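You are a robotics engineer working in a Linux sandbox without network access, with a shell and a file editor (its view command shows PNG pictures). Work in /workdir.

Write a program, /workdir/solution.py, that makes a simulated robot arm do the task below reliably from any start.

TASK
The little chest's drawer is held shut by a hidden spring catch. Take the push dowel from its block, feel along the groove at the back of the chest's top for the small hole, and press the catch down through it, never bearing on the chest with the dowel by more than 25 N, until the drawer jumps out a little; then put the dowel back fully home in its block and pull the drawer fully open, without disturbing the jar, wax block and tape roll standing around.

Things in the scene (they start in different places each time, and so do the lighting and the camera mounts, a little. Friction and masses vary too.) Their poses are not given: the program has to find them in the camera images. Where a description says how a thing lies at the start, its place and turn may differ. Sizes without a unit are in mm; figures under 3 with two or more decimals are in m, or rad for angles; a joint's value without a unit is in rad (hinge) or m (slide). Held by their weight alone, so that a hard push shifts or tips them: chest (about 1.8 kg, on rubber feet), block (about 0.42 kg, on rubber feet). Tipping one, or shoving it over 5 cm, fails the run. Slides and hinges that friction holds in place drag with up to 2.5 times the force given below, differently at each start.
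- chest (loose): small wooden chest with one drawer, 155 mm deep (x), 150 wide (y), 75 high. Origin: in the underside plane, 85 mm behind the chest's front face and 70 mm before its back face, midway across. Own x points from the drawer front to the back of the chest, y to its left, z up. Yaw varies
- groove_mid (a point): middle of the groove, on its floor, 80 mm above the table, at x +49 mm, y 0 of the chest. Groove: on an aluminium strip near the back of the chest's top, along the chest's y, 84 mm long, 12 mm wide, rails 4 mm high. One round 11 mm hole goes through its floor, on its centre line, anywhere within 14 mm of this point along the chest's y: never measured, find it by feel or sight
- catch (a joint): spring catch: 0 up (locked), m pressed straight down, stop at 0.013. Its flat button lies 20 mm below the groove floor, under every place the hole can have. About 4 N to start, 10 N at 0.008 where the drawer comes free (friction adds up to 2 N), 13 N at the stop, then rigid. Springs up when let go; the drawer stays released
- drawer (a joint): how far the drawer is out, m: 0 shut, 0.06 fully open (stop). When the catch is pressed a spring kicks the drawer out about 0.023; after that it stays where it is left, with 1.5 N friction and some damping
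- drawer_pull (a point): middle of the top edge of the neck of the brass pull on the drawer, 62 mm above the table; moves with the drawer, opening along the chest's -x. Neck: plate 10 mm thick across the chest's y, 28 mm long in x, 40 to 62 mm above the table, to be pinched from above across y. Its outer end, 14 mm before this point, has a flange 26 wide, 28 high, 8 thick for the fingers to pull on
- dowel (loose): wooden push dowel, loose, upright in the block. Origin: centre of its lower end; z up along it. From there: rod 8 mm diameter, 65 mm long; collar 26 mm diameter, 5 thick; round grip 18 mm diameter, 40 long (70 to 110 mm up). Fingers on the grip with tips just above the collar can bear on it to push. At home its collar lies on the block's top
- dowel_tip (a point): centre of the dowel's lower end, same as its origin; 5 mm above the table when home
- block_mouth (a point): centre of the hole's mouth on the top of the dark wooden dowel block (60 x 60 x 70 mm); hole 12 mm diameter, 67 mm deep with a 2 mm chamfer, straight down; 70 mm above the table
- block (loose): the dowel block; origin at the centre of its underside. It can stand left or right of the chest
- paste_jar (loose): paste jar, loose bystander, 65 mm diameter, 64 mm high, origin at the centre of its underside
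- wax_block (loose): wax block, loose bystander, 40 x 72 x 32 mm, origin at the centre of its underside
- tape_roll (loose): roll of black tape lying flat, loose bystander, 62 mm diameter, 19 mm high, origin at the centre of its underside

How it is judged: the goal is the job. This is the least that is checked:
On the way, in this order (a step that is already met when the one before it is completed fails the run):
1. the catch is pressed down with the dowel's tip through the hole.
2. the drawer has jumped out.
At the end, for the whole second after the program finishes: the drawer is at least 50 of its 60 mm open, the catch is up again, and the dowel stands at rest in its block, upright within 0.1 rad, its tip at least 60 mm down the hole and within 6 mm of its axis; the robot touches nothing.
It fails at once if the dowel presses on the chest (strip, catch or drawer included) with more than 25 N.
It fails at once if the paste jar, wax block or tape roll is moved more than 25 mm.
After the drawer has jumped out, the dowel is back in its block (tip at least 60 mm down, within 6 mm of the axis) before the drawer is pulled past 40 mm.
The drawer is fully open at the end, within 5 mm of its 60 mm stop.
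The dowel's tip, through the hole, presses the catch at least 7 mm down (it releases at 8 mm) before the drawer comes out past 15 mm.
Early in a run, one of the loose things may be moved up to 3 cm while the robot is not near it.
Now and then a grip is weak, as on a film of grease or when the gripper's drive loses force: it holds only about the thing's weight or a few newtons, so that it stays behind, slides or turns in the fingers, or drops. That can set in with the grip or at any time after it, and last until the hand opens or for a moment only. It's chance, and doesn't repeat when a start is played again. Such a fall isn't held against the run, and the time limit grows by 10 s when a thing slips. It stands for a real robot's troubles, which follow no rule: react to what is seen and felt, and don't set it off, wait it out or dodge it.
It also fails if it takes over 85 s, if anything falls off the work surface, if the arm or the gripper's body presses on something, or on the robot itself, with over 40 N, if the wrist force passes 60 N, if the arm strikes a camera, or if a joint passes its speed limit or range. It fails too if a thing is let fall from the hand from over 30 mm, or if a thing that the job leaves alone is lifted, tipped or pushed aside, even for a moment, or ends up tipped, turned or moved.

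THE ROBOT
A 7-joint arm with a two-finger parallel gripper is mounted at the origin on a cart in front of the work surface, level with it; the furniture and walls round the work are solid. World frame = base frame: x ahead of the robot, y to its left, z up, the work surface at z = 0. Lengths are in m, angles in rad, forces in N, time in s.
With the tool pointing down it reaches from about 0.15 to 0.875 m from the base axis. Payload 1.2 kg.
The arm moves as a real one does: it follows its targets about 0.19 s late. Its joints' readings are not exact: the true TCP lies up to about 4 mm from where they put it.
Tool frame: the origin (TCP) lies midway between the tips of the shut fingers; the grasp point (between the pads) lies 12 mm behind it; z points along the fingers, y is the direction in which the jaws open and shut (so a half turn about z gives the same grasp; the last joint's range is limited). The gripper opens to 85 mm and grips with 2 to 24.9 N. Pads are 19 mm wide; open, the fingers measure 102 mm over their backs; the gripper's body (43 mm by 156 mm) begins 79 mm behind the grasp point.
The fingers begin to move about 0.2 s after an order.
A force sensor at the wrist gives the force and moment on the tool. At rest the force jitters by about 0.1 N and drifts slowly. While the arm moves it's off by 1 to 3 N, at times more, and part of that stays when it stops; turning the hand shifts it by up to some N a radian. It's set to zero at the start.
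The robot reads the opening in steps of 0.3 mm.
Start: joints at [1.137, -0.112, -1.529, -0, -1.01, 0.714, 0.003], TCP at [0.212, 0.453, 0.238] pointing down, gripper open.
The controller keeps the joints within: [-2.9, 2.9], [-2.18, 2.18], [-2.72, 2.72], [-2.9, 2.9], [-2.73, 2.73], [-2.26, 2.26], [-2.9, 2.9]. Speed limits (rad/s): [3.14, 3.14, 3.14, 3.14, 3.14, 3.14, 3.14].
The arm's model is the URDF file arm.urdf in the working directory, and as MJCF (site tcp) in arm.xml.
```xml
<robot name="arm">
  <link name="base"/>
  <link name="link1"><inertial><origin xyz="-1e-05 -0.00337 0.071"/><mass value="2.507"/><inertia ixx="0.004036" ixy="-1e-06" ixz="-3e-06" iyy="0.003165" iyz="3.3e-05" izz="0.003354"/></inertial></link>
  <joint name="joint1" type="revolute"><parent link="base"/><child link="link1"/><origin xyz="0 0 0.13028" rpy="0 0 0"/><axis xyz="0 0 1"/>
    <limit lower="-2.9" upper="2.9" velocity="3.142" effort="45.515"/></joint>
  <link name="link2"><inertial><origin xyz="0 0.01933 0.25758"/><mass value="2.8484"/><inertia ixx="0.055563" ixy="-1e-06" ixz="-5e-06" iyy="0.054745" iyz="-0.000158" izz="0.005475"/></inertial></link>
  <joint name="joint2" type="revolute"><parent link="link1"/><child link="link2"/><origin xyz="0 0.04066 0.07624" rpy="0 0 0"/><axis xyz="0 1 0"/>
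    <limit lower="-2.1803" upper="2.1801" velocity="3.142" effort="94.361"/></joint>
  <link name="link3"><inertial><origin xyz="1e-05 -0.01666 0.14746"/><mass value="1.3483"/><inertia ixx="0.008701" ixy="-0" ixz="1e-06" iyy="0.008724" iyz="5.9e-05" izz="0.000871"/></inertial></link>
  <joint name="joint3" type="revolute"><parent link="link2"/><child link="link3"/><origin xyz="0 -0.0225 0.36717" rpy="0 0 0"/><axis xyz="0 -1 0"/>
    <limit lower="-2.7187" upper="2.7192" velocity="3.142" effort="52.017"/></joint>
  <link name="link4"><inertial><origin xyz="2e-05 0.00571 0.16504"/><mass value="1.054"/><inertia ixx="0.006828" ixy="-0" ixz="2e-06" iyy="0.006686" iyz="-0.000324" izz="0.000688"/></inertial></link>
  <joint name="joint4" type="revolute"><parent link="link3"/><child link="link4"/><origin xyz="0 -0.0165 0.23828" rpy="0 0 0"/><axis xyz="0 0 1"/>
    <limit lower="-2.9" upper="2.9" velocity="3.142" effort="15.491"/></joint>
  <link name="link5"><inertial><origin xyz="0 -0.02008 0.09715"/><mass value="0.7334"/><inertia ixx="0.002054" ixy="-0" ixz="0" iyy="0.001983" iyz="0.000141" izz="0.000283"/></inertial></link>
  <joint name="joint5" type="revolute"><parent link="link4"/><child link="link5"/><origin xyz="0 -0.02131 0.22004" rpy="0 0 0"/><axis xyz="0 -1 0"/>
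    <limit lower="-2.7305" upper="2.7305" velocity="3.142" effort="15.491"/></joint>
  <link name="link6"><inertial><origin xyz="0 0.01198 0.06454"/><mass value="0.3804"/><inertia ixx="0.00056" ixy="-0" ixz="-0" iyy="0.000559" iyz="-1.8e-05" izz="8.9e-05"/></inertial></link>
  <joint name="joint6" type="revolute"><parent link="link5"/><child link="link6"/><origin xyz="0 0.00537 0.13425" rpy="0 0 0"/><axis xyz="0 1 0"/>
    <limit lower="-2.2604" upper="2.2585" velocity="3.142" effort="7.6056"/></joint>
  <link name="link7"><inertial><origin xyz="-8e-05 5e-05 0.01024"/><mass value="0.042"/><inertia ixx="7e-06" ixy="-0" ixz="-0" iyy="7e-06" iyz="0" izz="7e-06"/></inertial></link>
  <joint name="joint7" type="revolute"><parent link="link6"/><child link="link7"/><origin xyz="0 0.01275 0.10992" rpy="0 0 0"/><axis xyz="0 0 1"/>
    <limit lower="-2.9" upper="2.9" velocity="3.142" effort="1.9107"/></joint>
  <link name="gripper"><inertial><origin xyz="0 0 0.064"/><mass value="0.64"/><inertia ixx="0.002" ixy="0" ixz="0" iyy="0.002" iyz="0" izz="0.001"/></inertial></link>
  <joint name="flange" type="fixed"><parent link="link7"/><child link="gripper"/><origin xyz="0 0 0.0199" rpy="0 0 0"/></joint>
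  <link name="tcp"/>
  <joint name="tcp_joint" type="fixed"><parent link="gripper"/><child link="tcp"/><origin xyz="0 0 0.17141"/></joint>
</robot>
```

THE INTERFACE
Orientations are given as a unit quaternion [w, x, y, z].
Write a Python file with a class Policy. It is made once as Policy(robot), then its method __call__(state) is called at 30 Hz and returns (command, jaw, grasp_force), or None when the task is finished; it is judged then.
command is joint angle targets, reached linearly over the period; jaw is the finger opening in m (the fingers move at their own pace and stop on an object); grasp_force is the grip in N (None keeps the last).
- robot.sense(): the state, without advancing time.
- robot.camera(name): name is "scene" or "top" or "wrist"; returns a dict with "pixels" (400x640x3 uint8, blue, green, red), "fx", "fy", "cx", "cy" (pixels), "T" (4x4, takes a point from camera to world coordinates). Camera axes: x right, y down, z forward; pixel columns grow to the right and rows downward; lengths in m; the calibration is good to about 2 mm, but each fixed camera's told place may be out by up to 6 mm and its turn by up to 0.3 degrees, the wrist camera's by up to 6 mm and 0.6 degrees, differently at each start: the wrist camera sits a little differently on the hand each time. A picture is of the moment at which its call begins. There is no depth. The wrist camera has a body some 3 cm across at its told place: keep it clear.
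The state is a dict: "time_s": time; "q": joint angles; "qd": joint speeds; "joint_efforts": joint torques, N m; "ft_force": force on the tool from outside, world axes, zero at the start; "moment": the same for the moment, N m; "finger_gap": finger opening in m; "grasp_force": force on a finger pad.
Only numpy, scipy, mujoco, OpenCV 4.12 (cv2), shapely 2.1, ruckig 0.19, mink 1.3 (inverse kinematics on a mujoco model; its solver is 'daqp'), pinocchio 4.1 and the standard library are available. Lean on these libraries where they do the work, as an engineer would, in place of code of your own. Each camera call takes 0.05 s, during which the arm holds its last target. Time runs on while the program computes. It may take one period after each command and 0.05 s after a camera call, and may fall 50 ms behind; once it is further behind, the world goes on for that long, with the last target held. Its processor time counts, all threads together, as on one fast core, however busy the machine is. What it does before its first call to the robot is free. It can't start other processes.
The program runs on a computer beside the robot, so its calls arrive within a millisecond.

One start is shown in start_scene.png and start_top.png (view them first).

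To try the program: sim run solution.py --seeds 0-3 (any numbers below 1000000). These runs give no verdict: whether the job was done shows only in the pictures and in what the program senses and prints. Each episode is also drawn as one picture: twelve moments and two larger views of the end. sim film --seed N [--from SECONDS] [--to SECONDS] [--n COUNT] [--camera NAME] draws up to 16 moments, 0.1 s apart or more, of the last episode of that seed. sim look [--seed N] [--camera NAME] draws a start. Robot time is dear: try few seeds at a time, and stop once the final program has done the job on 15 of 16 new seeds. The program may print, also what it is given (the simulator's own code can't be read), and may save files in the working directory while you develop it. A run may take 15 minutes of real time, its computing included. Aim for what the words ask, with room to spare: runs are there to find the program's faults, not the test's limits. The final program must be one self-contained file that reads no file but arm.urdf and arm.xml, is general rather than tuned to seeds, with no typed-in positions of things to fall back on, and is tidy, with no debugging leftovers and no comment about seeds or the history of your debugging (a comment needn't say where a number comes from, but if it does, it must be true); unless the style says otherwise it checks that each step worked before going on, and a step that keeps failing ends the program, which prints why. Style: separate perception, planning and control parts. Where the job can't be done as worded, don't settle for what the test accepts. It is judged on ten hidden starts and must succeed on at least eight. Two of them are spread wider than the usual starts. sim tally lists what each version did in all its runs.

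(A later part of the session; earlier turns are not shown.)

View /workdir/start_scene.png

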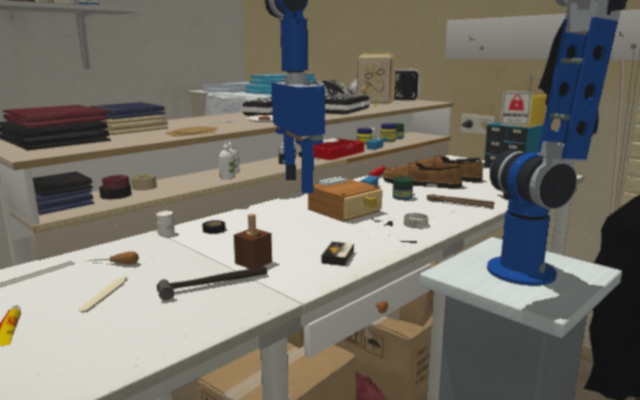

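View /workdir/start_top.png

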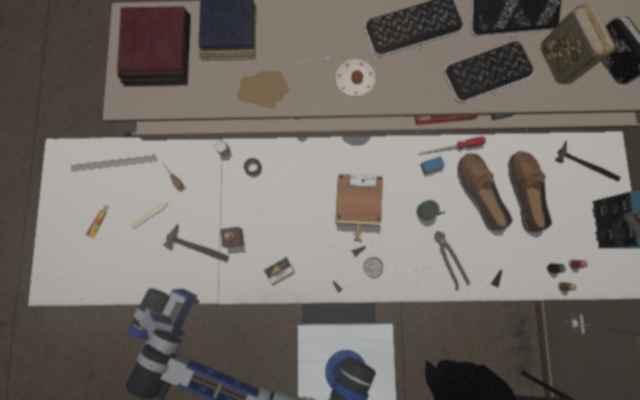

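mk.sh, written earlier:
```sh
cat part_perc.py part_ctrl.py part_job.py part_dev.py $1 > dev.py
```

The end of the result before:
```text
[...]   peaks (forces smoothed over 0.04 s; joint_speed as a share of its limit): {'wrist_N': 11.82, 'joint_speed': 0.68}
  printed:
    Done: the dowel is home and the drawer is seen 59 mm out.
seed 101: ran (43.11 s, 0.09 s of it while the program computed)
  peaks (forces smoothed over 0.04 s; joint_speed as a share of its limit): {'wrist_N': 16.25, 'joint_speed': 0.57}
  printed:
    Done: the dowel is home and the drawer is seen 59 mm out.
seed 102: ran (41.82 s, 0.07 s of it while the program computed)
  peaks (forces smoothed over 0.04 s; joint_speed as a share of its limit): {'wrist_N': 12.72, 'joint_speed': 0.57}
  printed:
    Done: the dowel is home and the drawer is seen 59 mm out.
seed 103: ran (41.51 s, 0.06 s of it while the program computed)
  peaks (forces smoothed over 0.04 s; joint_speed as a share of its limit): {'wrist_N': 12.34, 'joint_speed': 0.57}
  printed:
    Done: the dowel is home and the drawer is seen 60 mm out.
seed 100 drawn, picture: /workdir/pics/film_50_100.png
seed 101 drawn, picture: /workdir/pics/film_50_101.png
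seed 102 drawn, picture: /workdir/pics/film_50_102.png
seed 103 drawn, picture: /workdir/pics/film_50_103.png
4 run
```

```bash
cd /workdir; sed -n '914p;1050,1058p' solution.py; grep -n RAIL_TOP solution.py
```

View /workdir/pics/film_50_101.png

```text
            offset = np.mean([where for where, height in landings.items() if height < min(landings.values()) + 0.0015])
    # The drawer

    def open_drawer(self):
        arm = self.arm
        for attempt in range(TRIES + 1):
            pull = yield from self.sight_pull(self.chest.to_world([PULL_X - 0.055, 0, 0.145 + 0.01 * attempt]),
                                              self.chest.yaw)
            if pull is None:
                continue
26:GROOVE_X, GROOVE_FLOOR, RAIL_TOP = 0.049, 0.080, 0.084
```

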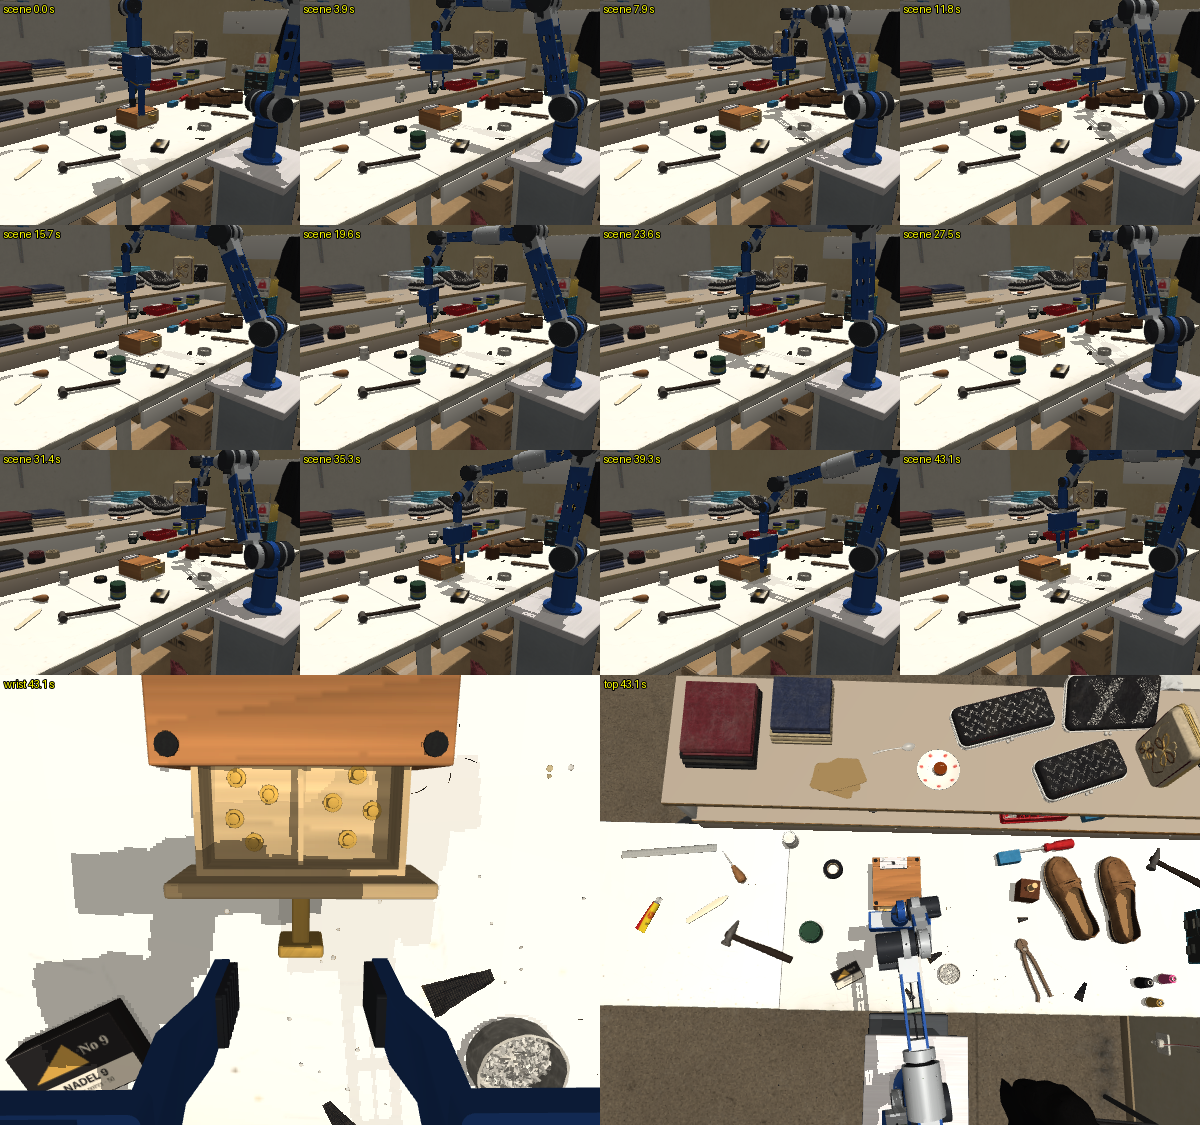

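```bash
cd /workdir; python - <<'E'
s=open('solution.py').read()
def rep(a,b):
    global s
    assert s.count(a)==1,a
    s=s.replace(a,b)
rep("GROOVE_X, GROOVE_FLOOR, RAIL_TOP = 0.049, 0.080, 0.084","GROOVE_X, GROOVE_FLOOR = 0.049, 0.080")
rep("    def open_drawer(self):\n        arm = self.arm\n","    def open_drawer(self):\n")
rep("            offset = np.mean([where for where, height in landings.items() if height < min(landings.values()) + 0.0015])\n",
"            lowest = min(landings.values())\n            offset = np.mean([where for where, height in landings.items() if height < lowest + 0.0015])\n")
open('solution.py','w').write(s)
E
python -m pyflakes solution.py; sim run solution.py --seeds 200-203; sim run solution.py --seeds 204-207
```

```text
seed 200: ran (43.17 s, 0.08 s of it while the program computed)
  peaks (forces smoothed over 0.04 s; joint_speed as a share of its limit): {'wrist_N': 12.43, 'joint_speed': 0.57}
  printed:
    Done: the dowel is home and the drawer is seen 59 mm out.
seed 201: ran (43.18 s, 0.15 s of it while the program computed)
  peaks (forces smoothed over 0.04 s; joint_speed as a share of its limit): {'wrist_N': 12.33, 'joint_speed': 0.74}
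  printed:
    Done: the dowel is home and the drawer is seen 59 mm out.
seed 202: ran (41.32 s, 0.1 s of it while the program computed)
  peaks (forces smoothed over 0.04 s; joint_speed as a share of its limit): {'wrist_N': 12.17, 'joint_speed': 0.57}
  printed:
    Done: the dowel is home and the drawer is seen 59 mm out.
seed 203: ran (43.72 s, 0.07 s of it while the program computed)
  peaks (forces smoothed over 0.04 s; joint_speed as a share of its limit): {'wrist_N': 12.18, 'joint_speed': 0.8}
  printed:
    Done: the dowel is home and the drawer is seen 59 mm out.
seed 200 drawn, picture: /workdir/pics/film_54_200.png
seed 201 drawn, picture: /workdir/pics/film_54_201.png
seed 202 drawn, picture: /workdir/pics/film_54_202.png
seed 203 drawn, picture: /workdir/pics/film_54_203.png
4 run
seed 204: ran (40.79 s, 0.11 s of it while the program computed)
  peaks (forces smoothed over 0.04 s; joint_speed as a share of its limit): {'wrist_N': 12.26, 'joint_speed': 0.76}
  printed:
    Done: the dowel is home and the drawer is seen 59 mm out.
seed 205: ran (41.78 s, 0.07 s of it while the program computed)
  peaks (forces smoothed over 0.04 s; joint_speed as a share of its limit): {'wrist_N': 12.28, 'joint_speed': 0.59}
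  printed:
    Done: the dowel is home and the drawer is seen 59 mm out.
seed 206: ran (36.3 s, 0.07 s of it while the program computed)
  peaks (forces smoothed over 0.04 s; joint_speed as a share of its limit): {'wrist_N': 15.46, 'joint_speed': 0.57}
  printed:
    Giving up: the dowel does not go into its block.
seed 207: ran (40.68 s, 0.06 s of it while the program computed)
  peaks (forces smoothed over 0.04 s; joint_speed as a share of its limit): {'wrist_N': 11.82, 'joint_speed': 0.73}
  printed:
    Done: the dowel is home and the drawer is seen 59 mm out.
seed 204 drawn, picture: /workdir/pics/film_58_204.png
seed 205 drawn, picture: /workdir/pics/film_58_205.png
seed 206 drawn, picture: /workdir/pics/film_58_206.png
seed 207 drawn, picture: /workdir/pics/film_58_207.png
4 run
```

View /workdir/pics/film_58_206.png

```bash
cd /workdir; sim film --seed 206 --from 22 --to 36.3 --n 16 --camera wrist
```

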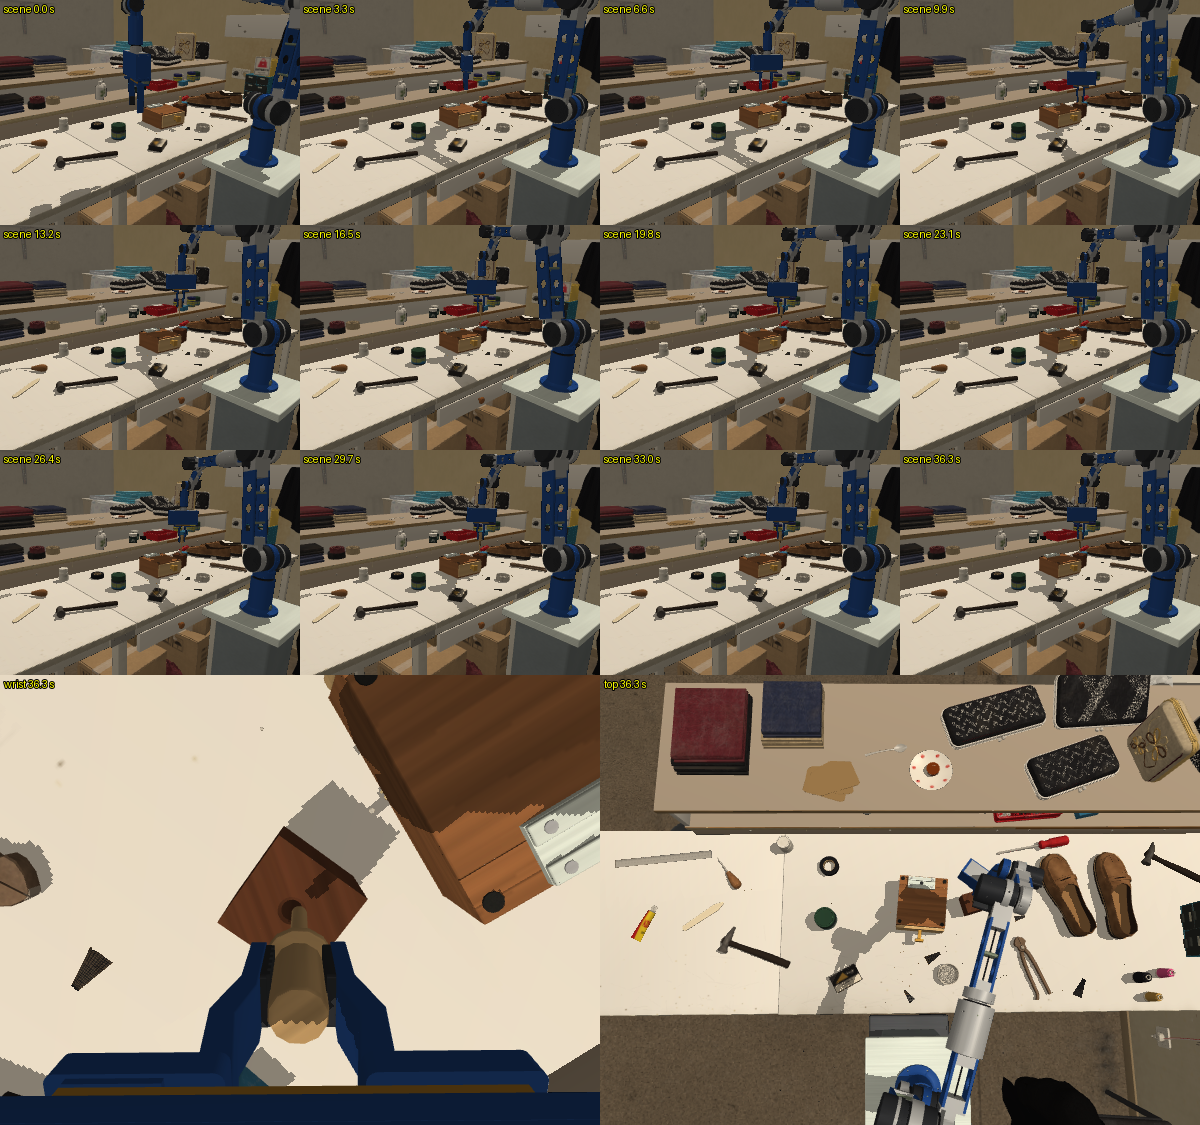

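```text
picture: /workdir/pics/part_1_206.png
```

View /workdir/pics/part_1_206.png

```bash
cd /workdir; sim film --seed 206 --from 10.5 --to 21 --n 16 --camera wrist
```

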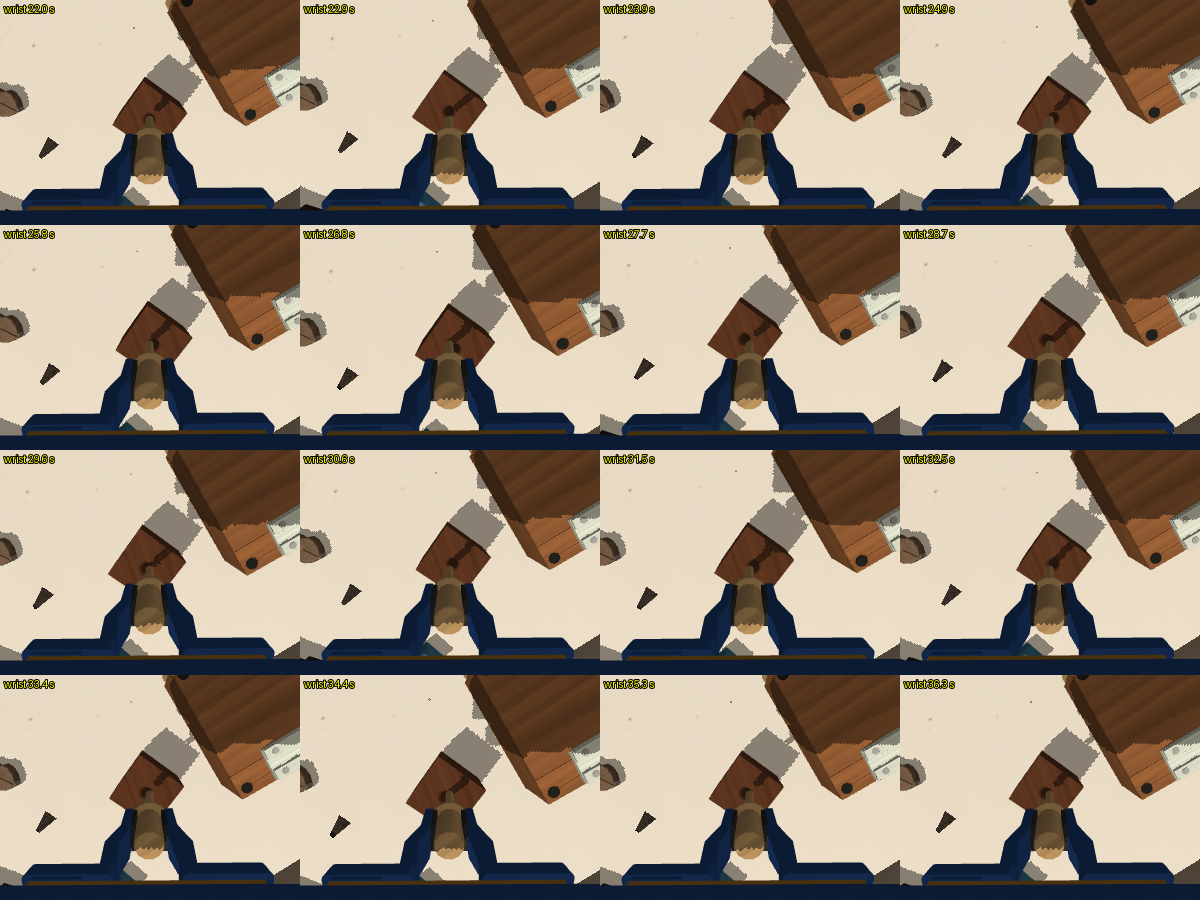

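```text
picture: /workdir/pics/part_2_206.png
```

View /workdir/pics/part_2_206.png

```bash
cd /workdir; sh mk.sh; sim run dev.py --seeds 206 | grep -v -e drawn -e printed
```

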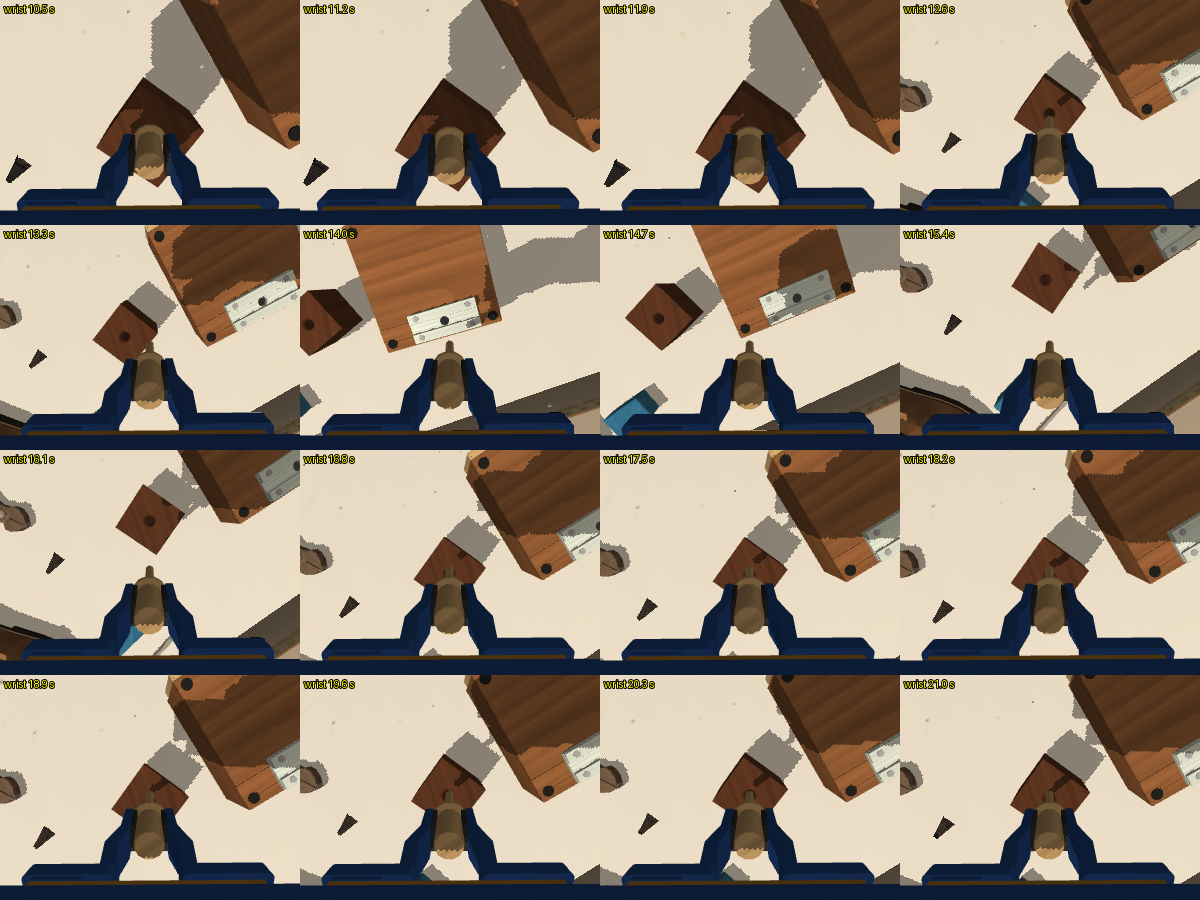

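```text
seed 206: ran (33.93 s, 0.06 s of it while the program computed)
  peaks (forces smoothed over 0.04 s; joint_speed as a share of its limit): {'wrist_N': 15.31, 'joint_speed': 0.57}
    0.0 #0 survey P(0.5390 -0.0230 yaw -0.0698 z 0.0000) P(0.5570 -0.1760 yaw 0.2618 z 0.0000)
    6.6 #4 cal (array([ 0.0019,  0.0027,  0.0008,  0.    , -0.0035, -0.0009]), P(0.5738 -0.0208 yaw -0.0856 z -0.0000), np.float64(0.2127332669352566))
    6.6 #4 hole P(0.5738 -0.0208 yaw -0.0855 z -0.0000) [0.0488 0.0066 0.08  ]
    6.6 #4 hole P(0.5734 -0.0209 yaw -0.0859 z -0.0000) [0.0487 0.0068 0.08  ]
    6.6 #4 hole P(0.5738 -0.0210 yaw -0.0855 z -0.0000) [0.0487 0.0068 0.08  ]
    6.6 #4 hole P(0.5735 -0.0207 yaw -0.0849 z -0.0000) [0.0491 0.0066 0.08  ]
    8.1 #5 block P(0.5653 -0.1823 yaw 0.2924 z -0.0000)
    11.1 #5 seated True [-0.     -0.0002  0.0007] [-0.1052 -0.1348  2.3571]
    14.1 #7 hole P(0.5736 -0.0210 yaw -0.0856 z -0.0000) [0.0487 0.0067 0.08  ]
       slip [ 10.7592   0.6458 132.8065] H(12.6 80.0 lean 0.133) 1.254 1.145
    14.1 #7 hold H(12.6 80.0 lean 0.133) 0.017442 30.21195131354034
    15.6 #8 block P(0.5655 -0.1826 yaw 0.2897 z -0.0000)
       slip [ -5.3389  -0.6447 -17.2179] H(9.7 75.0 lean 0.116) 1.509 1.496
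    15.6 #8 hold H(12.6 80.0 lean 0.133) 0.017442 30.211580079048872
    18.4 #8 home [ 0.0005 -0.0003  0.0586] [ 0.0025 -0.3917 11.2664]
       slip [ -10.8199    0.0322 -136.7052] H(-1.1 70.0 lean -0.004) 1.771 1.633
    18.4 #9 hold H(-1.1 70.0 lean -0.004) 0.017442 31.271619871258736
    20.8 #9 home [-0.0031  0.0035  0.0705] [-0.1341 -0.2687  4.5637]
    23.0 #9 home [ 0.0028 -0.0046  0.0707] [-0.4499 -0.6347  6.3961]
    25.2 #9 home [-0.0045 -0.001   0.0706] [-0.9912  0.5031  6.4253]
    27.5 #9 home [ 0.0047 -0.0001  0.0706] [-0.3647 -0.0046  6.5657]
    29.8 #9 home [-0.0019 -0.0046  0.0707] [-0.2365  0.3254  5.7421]
    32.2 #9 home [0.0019 0.0043 0.0706] [-0.062  -0.3834  4.8293]
    Giving up: the dowel does not go into its block.
    tag 318095
    grip dips at []
1 run
```

```bash
cd /workdir; cat > t3.py <<'E'
exec(open('ld.py').read())
log,pics,V=load(318095)
F=DowelFinder(V[6]); print(F.warmth,F.balance)
box=(170,370,230,410); rows=[]
for i in (7,8,9):
    h=F.in_hand(V[i],SEATED); ds=[SEATED.dowel(V[i].tool),h.dowel(V[i].tool)]
    rows.append(np.vstack([overlay(V[i],ds,box,2),overlay(V[i],ds,box,2,F)]))
cv2.imwrite('m.png',np.hstack(rows))
E
python t3.py
```

View /workdir/m.png

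```text
0.5141055 [1.0663 0.9897 0.9507]
   slip [ 10.7592   0.6458 132.8065] H(12.6 80.0 lean 0.133) 1.254 1.145
   slip [  5.7352  -0.3011 100.7613] H(8.8 75.3 lean 0.101) 1.505 1.454
   slip [ 1.6758  0.058  -7.0614] H(-0.6 71.7 lean -0.007) 1.785 1.753
```

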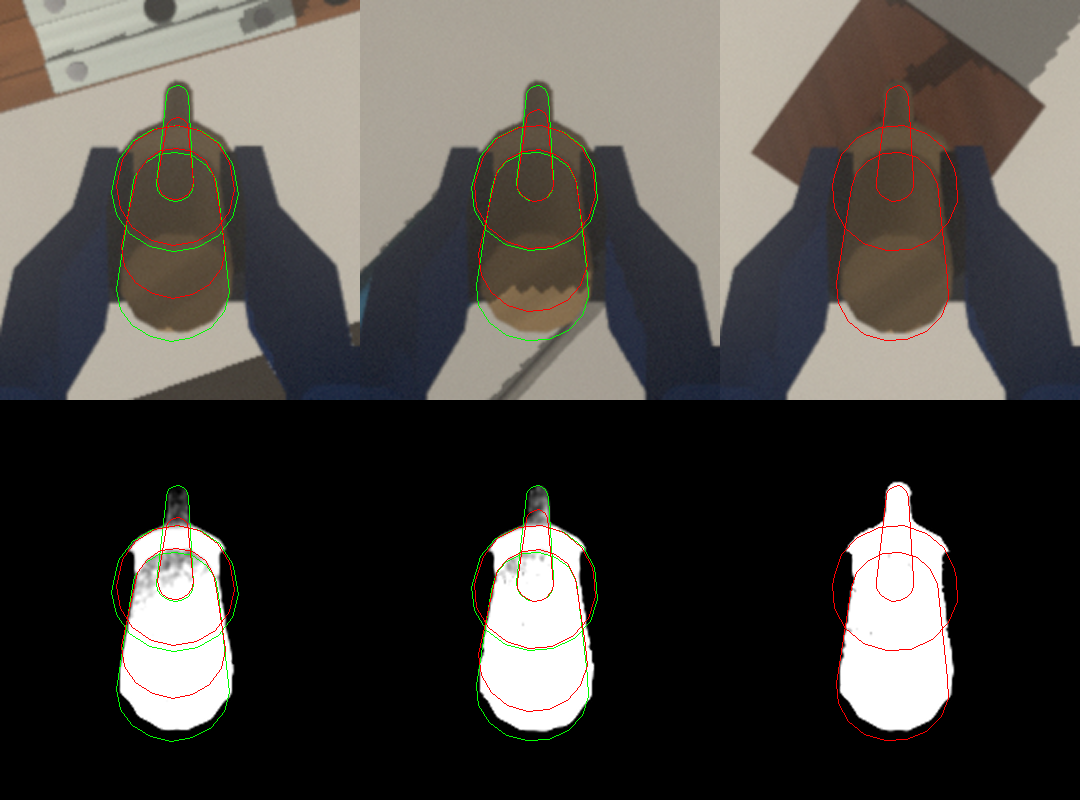

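```bash
cd /workdir; ls d/r_*.pkl | wc -l; cat > t4.py <<'E'
exec(open('ld.py').read())
import glob
DEBUG=False
def in_hand2(self, view, expected, dim=0.6, cut=40):
    evidence = 2 * self.wood(view) - 1
    colours=self.balanced(view)
    blue, _, red = cv2.split(colours)
    sat,warm=self.tones(colours)
    murky=(red<dim*self.level)&(sat<0.19)
    evidence[((blue > 1.3 * red + 4) | (red < 50)|murky) & (evidence < 0)] = 0
    evidence[int(view.project(view.tool[:3, 3])[1]) + cut:] = 0
    def score(slip):
        hold = expected.slipped(*slip)
        window, inside = silhouette(view, hold.dowel(view.tool), 1)
        buried = max(0, COLLAR_TOP - hold.tip @ hold.pointing)
        doubt = np.array([buried / 0.02, slip[1] / 0.012, slip[2] / 1.5])
        return np.vdot(evidence[window], inside) / 2000 - doubt @ doubt
    start = max(product(np.arange(-0.018, 0.037, 0.006), [0], np.arange(-0.32, 0.33, 0.08)), key=score)
    slip, best = climb(score, np.array(start), np.array([0.003, 0.001, 0.04]))
    hold = expected.slipped(*slip)
    moved = abs(hold.tip - expected.tip) > [0.002, 1, 0.0035]
    return hold,best-score(np.zeros(3)),moved.any()
for f in sorted(glob.glob('d/r_*.pkl')):
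    tag=f[4:-4]
    try: log,pics,V=load(tag)
    except Exception as e: print(tag,'x');continue
    ts=np.array([l['time_s'] for l in log])
    held=[i for i,p in enumerate(pics) if p['name']=='wrist' and (lambda l:l['jaw']==0 and .016<l['finger_gap']<.019)(log[min(np.searchsorted(ts,p['t']),len(log)-1)])]
    if len(held)<2: continue
    F=DowelFinder(V[held[0]]); c=V[held[0]].pixels[::4,::4].reshape(-1,3); F.level=np.median(c[c[:,0]>=np.percentile(c[:,0],80)],axis=0).mean()
    for i in held[1:]:
        if V[i].tool[2,3]<.1 or V[i].tool[2,2]>-.97: continue
        o=in_hand2(F,V[i],SEATED,0); n=in_hand2(F,V[i],SEATED)
        wr=[in_hand2(F,V[i],SEATED.slipped(*s)) for s in ((.008,0,0),(0,0,.08),(0,0,-.08))]
        print(tag,i,'old',o[0],'%.3f'%o[1],'*' if o[2] and o[1]>.02 else ' ','new',n[0],'%.3f'%n[1],'*' if n[2] and n[1]>.02 else ' ','|',' '.join('(%.0f %.0f %.2f)'%(w[0].tip[0]*1e3,w[0].tip[2]*1e3,w[1]) for w in wr))
E
python t4.py
```

```text
14
304764 7 old H(0.4 70.8 lean 0.001) 0.005   new H(0.0 70.7 lean -0.001) 0.005   | (0 71 0.13) (0 70 0.13) (-0 71 0.14)
304764 8 old H(0.9 70.5 lean 0.010) 0.006   new H(0.9 70.5 lean 0.010) 0.006   | (2 71 0.14) (2 71 0.08) (1 70 0.17)
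307055 7 old H(0.8 71.6 lean 0.011) 0.004   new H(0.4 72.0 lean 0.008) 0.012   | (1 72 0.06) (1 72 0.14) (1 72 0.08)
307055 14 old H(-1.8 69.1 lean -0.026) 0.007   new H(-1.9 69.4 lean -0.021) 0.010   | (-2 69 0.07) (-2 69 0.12) (-2 69 0.06)
307055 15 old H(-1.7 71.3 lean -0.024) 0.016   new H(-1.7 71.3 lean -0.024) 0.016   | (-2 71 0.10) (-2 69 0.14) (-2 69 0.08)
307055 16 old H(-0.7 69.8 lean -0.012) 0.003   new H(-1.2 70.6 lean -0.016) 0.005   | (-2 71 0.06) (-1 71 0.11) (-1 71 0.07)
308228 7 old H(0.3 75.0 lean -0.003) 0.025 * new H(0.4 75.1 lean -0.001) 0.025 * | (-1 73 0.06) (-1 73 0.18) (-1 71 0.06)
308228 8 old H(-0.4 71.3 lean -0.008) 0.008   new H(-1.1 71.7 lean -0.013) 0.019   | (-1 70 0.08) (-1 72 0.16) (-1 71 0.08)
310818 7 old H(0.4 70.3 lean 0.002) 0.004   new H(0.4 70.6 lean 0.004) 0.001   | (1 72 0.12) (1 72 0.12) (0 71 0.15)
311899 7 old H(-0.6 71.7 lean -0.006) 0.025   new H(-0.6 71.7 lean -0.006) 0.025   | (-1 71 0.09) (-1 71 0.18) (-0 72 0.10)
311899 8 old H(0.0 71.0 lean 0.001) 0.006   new H(0.1 71.6 lean 0.001) 0.011   | (-0 71 0.10) (-0 71 0.16) (-0 71 0.11)
316972 7 old H(0.4 72.0 lean 0.004) 0.008   new H(0.3 71.7 lean 0.004) 0.010   | (-0 71 0.09) (-0 71 0.14) (-0 71 0.08)
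316972 8 old H(-21.8 62.1 lean -0.262) 0.147 * new H(-21.8 62.1 lean -0.263) 0.147 * | (-21 64 0.17) (-21 65 0.26) (-56 75 0.52)
316972 9 old H(-0.1 71.3 lean -0.002) 0.014   new H(-0.1 71.6 lean 0.002) 0.016   | (-0 72 0.09) (0 72 0.15) (0 71 0.08)
318095 7 old H(12.6 80.0 lean 0.133) 0.110 * new H(5.6 76.4 lean 0.063) 0.005   | (3 74 0.08) (2 71 0.06) (1 71 0.11)
318095 8 old H(8.8 75.3 lean 0.101) 0.050 * new H(0.7 72.3 lean 0.012) 0.006   | (3 73 0.07) (2 73 0.06) (1 72 0.09)
318095 9 old H(-0.6 71.7 lean -0.007) 0.033   new H(-0.6 71.5 lean -0.006) 0.030   | (-1 71 0.07) (0 74 0.16) (-1 71 0.10)
319921 7 old H(4.3 73.6 lean 0.044) 0.038 * new H(4.3 73.6 lean 0.044) 0.038 * | (4 73 0.17) (4 74 0.07) (3 70 0.18)
319921 8 old H(4.1 72.2 lean 0.044) 0.040 * new H(4.5 73.5 lean 0.046) 0.039 * | (4 73 0.17) (4 72 0.08) (3 70 0.19)
319921 9 old H(2.3 85.3 lean 0.044) 0.207 * new H(2.4 85.0 lean 0.046) 0.207 * | (3 85 0.13) (3 86 0.32) (2 85 0.22)
319921 10 old H(-1.0 85.8 lean 0.013) 0.306 * new H(-1.0 85.8 lean 0.013) 0.306 * | (0 88 0.18) (-1 88 0.41) (-1 85 0.25)
327978 7 old H(0.0 70.4 lean 0.000) 0.003   new H(-0.2 70.8 lean -0.002) 0.006   | (-0 71 0.11) (-0 71 0.15) (-0 71 0.13)
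327978 8 old H(0.2 75.2 lean -0.001) 0.041 * new H(0.2 75.2 lean -0.001) 0.041 * | (0 74 0.05) (1 76 0.20) (-1 72 0.08)
327978 9 old H(-0.2 71.7 lean 0.001) 0.032   new H(0.1 74.5 lean -0.001) 0.038 * | (0 74 0.05) (0 75 0.19) (-1 72 0.08)
330924 7 old H(-0.4 71.0 lean -0.004) 0.005   new H(-4.3 69.7 lean -0.046) 0.029 * | (0 73 0.01) (-3 70 0.16) (-5 70 0.01)
330924 8 old H(-42.4 76.9 lean -0.464) 0.367 * new H(-42.4 76.9 lean -0.464) 0.367 * | (-42 56 0.22) (-23 65 0.44) (-45 80 0.29)
330924 9 old H(-0.7 75.5 lean -0.001) 0.097 * new H(1.1 80.6 lean 0.018) 0.110 * | (0 78 0.01) (-1 76 0.26) (-0 76 0.07)
331068 10 old H(-0.4 71.5 lean -0.003) 0.020   new H(-0.1 71.6 lean 0.000) 0.020   | (-0 72 0.08) (-0 72 0.17) (-0 72 0.08)
331068 11 old H(-0.1 70.6 lean -0.002) 0.003   new H(-1.1 70.6 lean -0.011) 0.011   | (-1 70 0.08) (-1 70 0.15) (-1 72 0.07)
```

```bash
cd /workdir; python - <<'E'
s=open('t4.py').read()
s=s.replace("""    evidence[int(view.project(view.tool[:3, 3])[1]) + cut:] = 0
""","""    trusted=np.zeros_like(evidence)
    if cut:
        window, inside = silhouette(view, expected.dowel(view.tool), 5)
        trusted[window]=cv2.erode(inside,np.ones((7,7)))
    trusted[:int(view.project(view.tool[:3, 3])[1]) + 40] = 1
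    evidence*=trusted
""").replace("o=in_hand2(F,V[i],SEATED,0); n=in_hand2(F,V[i],SEATED)","o=in_hand2(F,V[i],SEATED,0,0); n=in_hand2(F,V[i],SEATED,0)").replace("SEATED.slipped(*s))","SEATED.slipped(*s),0)")
open('t5.py','w').write(s)
E
python t5.py
```

```text
304764 7 old H(0.4 70.8 lean 0.001) 0.005   new H(0.1 70.8 lean -0.001) 0.005   | (1 73 0.11) (0 71 0.11) (0 71 0.16)
304764 8 old H(0.9 70.5 lean 0.010) 0.006   new H(1.0 70.5 lean 0.008) 0.005   | (2 71 0.14) (2 71 0.08) (1 71 0.17)
307055 7 old H(0.8 71.6 lean 0.011) 0.004   new H(0.8 71.3 lean 0.009) 0.004   | (1 72 0.12) (1 73 0.12) (0 71 0.13)
307055 14 old H(-1.8 69.1 lean -0.026) 0.007   new H(-1.8 69.1 lean -0.026) 0.007   | (-1 71 0.12) (-1 69 0.10) (-2 69 0.11)
307055 15 old H(-1.7 71.3 lean -0.024) 0.016   new H(-1.9 70.5 lean -0.025) 0.015   | (-2 71 0.10) (-2 69 0.14) (-2 70 0.09)
307055 16 old H(-0.7 69.8 lean -0.012) 0.003   new H(-0.7 69.8 lean -0.012) 0.003   | (-1 70 0.13) (-1 70 0.08) (-1 70 0.13)
308228 7 old H(0.3 75.0 lean -0.003) 0.025 * new H(-1.3 71.1 lean -0.009) 0.038   | (-1 73 0.06) (-0 73 0.18) (-1 71 0.07)
308228 8 old H(-0.4 71.3 lean -0.008) 0.008   new H(-0.2 70.8 lean -0.003) 0.009   | (-1 71 0.10) (-1 70 0.15) (-1 70 0.12)
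310818 7 old H(0.4 70.3 lean 0.002) 0.004   new H(0.4 70.3 lean 0.002) 0.004   | (1 72 0.14) (1 72 0.10) (0 70 0.17)
311899 7 old H(-0.6 71.7 lean -0.006) 0.025   new H(-0.6 70.9 lean -0.004) 0.024   | (-1 71 0.09) (-1 71 0.18) (-1 70 0.10)
311899 8 old H(0.0 71.0 lean 0.001) 0.006   new H(0.0 71.0 lean 0.000) 0.006   | (0 71 0.12) (0 71 0.15) (-0 71 0.14)
316972 7 old H(0.4 72.0 lean 0.004) 0.008   new H(-0.6 70.1 lean -0.007) 0.007   | (0 72 0.09) (0 71 0.14) (-0 71 0.10)
316972 8 old H(-21.8 62.1 lean -0.262) 0.147 * new H(-21.8 62.1 lean -0.262) 0.147 * | (-21 64 0.17) (-21 64 0.26) (-58 33 0.29)
316972 9 old H(-0.1 71.3 lean -0.002) 0.014   new H(-0.2 71.2 lean 0.001) 0.014   | (0 72 0.09) (0 72 0.15) (0 72 0.12)
318095 7 old H(12.6 80.0 lean 0.133) 0.110 * new H(4.8 72.8 lean 0.049) 0.063 * | (10 76 0.16) (6 73 0.04) (4 72 0.26)
318095 8 old H(8.8 75.3 lean 0.101) 0.050 * new H(4.5 71.5 lean 0.052) 0.035 * | (9 77 0.17) (5 72 0.02) (5 72 0.23)
318095 9 old H(-0.6 71.7 lean -0.007) 0.033   new H(-0.3 73.1 lean -0.004) 0.037   | (-1 71 0.07) (-0 73 0.16) (-0 73 0.15)
319921 7 old H(4.3 73.6 lean 0.044) 0.038 * new H(4.5 73.4 lean 0.045) 0.080 * | (4 73 0.17) (3 71 0.07) (4 71 0.27)
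319921 8 old H(4.1 72.2 lean 0.044) 0.040 * new H(4.6 73.5 lean 0.048) 0.093 * | (4 73 0.17) (4 73 0.08) (4 73 0.30)
319921 9 old H(2.3 85.3 lean 0.044) 0.207 * new H(2.0 88.3 lean 0.026) 0.800 * | (3 87 0.39) (3 86 0.85) (3 86 0.88)
319921 10 old H(-1.0 85.8 lean 0.013) 0.306 * new H(-1.1 87.9 lean 0.001) 0.874 * | (-1 88 0.45) (-0 88 0.91) (-2 86 0.87)
327978 7 old H(0.0 70.4 lean 0.000) 0.003   new H(-0.1 69.4 lean 0.001) 0.002   | (1 72 0.12) (0 70 0.14) (0 70 0.15)
327978 8 old H(0.2 75.2 lean -0.001) 0.041 * new H(-0.2 72.6 lean 0.001) 0.060   | (0 74 0.05) (-1 72 0.20) (-0 73 0.16)
327978 9 old H(-0.2 71.7 lean 0.001) 0.032   new H(0.5 73.1 lean 0.007) 0.067   | (0 74 0.07) (0 73 0.18) (1 73 0.20)
330924 7 old H(-0.4 71.0 lean -0.004) 0.005   new H(-0.6 69.6 lean -0.005) 0.010   | (-0 70 0.10) (-0 72 0.13) (-1 70 0.10)
330924 8 old H(-42.4 76.9 lean -0.464) 0.367 * new H(-41.6 71.6 lean -0.473) 0.515 * | (-42 56 0.22) (-22 78 0.47) (-40 71 0.48)
330924 9 old H(-0.7 75.5 lean -0.001) 0.097 * new H(-3.1 70.0 lean -0.021) 0.082 * | (0 78 0.00) (-1 74 0.24) (-4 70 0.03)
331068 10 old H(-0.4 71.5 lean -0.003) 0.020   new H(-0.5 71.4 lean -0.004) 0.020   | (-0 72 0.08) (-0 72 0.17) (-1 70 0.09)
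331068 11 old H(-0.1 70.6 lean -0.002) 0.003   new H(-0.7 70.2 lean -0.004) 0.007   | (-0 71 0.12) (0 72 0.13) (0 70 0.12)
```

```bash
cd /workdir; cat > t6.py <<'E'
exec(open('ld.py').read())
import glob
DEBUG=False
for f in sorted(glob.glob('d/r_*.pkl')):
    tag=f[4:-4]
    log,pics,V=load(tag)
    ts=np.array([l['time_s'] for l in log])
    held=[i for i,p in enumerate(pics) if p['name']=='wrist' and (lambda l:l['jaw']==0 and .016<l['finger_gap']<.019)(log[min(np.searchsorted(ts,p['t']),len(log)-1)])]
    if len(held)<2: continue
    F=DowelFinder(V[held[0]])
    out=''
    for i in held[:2]:
        v=V[i]; col=F.balanced(v); sat,warm=F.tones(col); d=SEATED.dowel(v.tool)
        def at(h,r):
            u=v.project(d.tip+h*d.axis-r*v.tool[:3,0]).astype(int); return np.median(sat[u[1]-2:u[1]+3,u[0]-2:u[0]+3]), col[u[1],u[0]]
        out+=' | rod %.2f %s grip %.2f'%(at(.012,.004)[0],at(.012,.004)[1].astype(int),at(.085,.009)[0])
    v=V[held[0]-2]; col=F.balanced(v); sat,warm=F.tones(col); lev=np.percentile(col[...,0],85)
    m=(col[...,0]>.35*lev)&(col[...,0]<.75*lev)&(abs(sat)<.15); m=cv2.erode(m.astype('u1'),np.ones((9,9)))>0
    print(tag,F.balance,out,'shadow',np.percentile(sat[m],[10,50,90]) if m.any() else '', int(lev))
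E
python t6.py
```

```text
304764 [0.9911 0.9964 1.0127]  | rod 0.76 [29 38 56] grip 0.61 | rod 0.24 [61 72 82] grip 0.31 shadow [0.0557 0.0987 0.108 ] 193
307055 [1.0527 0.9901 0.9615]  | rod 0.37 [32 37 45] grip 0.49 | rod 0.21 [68 78 88] grip 0.28 shadow [-0.0564 -0.002   0.0064] 173
308228 [1.0419 0.992  0.9688]  | rod 0.41 [52 68 84] grip 0.43 | rod 0.44 [48 63 78] grip 0.46 shadow [-0.0016  0.0019  0.0047] 210
310818 [0.9922 0.998  1.01  ]  | rod 0.68 [40 56 86] grip 0.60 | rod 0.24 [52 59 66] grip 0.30 shadow [0.0527 0.0545 0.0563] 176
311899 [0.9935 0.9984 1.0082]  | rod 0.54 [40 53 65] grip 0.57 | rod 0.55 [41 54 66] grip 0.57 shadow [-0.0072  0.0353  0.0369] 217
316972 [1.0439 0.9917 0.9675]  | rod 0.84 [28 38 58] grip 0.49 | rod 0.48 [44 58 70] grip 0.47 shadow [-0.007  -0.0025  0.0014] 177
318095 [1.0663 0.9897 0.9507]  | rod 0.47 [40 45 58] grip 0.33 | rod 0.13 [70 77 82] grip 0.18 shadow [-0.0057 -0.0032  0.0014] 202
319921 [1.0738 0.9807 0.9532]  | rod 0.43 [48 63 77] grip 0.47 | rod 0.61 [41 56 78] grip 0.44 shadow [-0.0054 -0.0009  0.1024] 179
327978 [1.0545 0.9682 0.9816]  | rod 0.88 [30 41 62] grip 0.45 | rod 0.47 [46 61 77] grip 0.50 shadow [0.0449 0.047  0.0505] 200
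330924 [1.0324 0.9872 0.9819]  | rod 0.80 [34 45 65] grip 0.37 | rod 0.37 [55 70 87] grip 0.38 shadow [-0.008   0.088   0.1015] 187
331068 [1.0347 0.9858 0.9812]  | rod 0.31 [63 79 93] grip 0.34 | rod 0.39 [58 77 94] grip 0.39 shadow [-0.0004  0.0022  0.1075] 182
```

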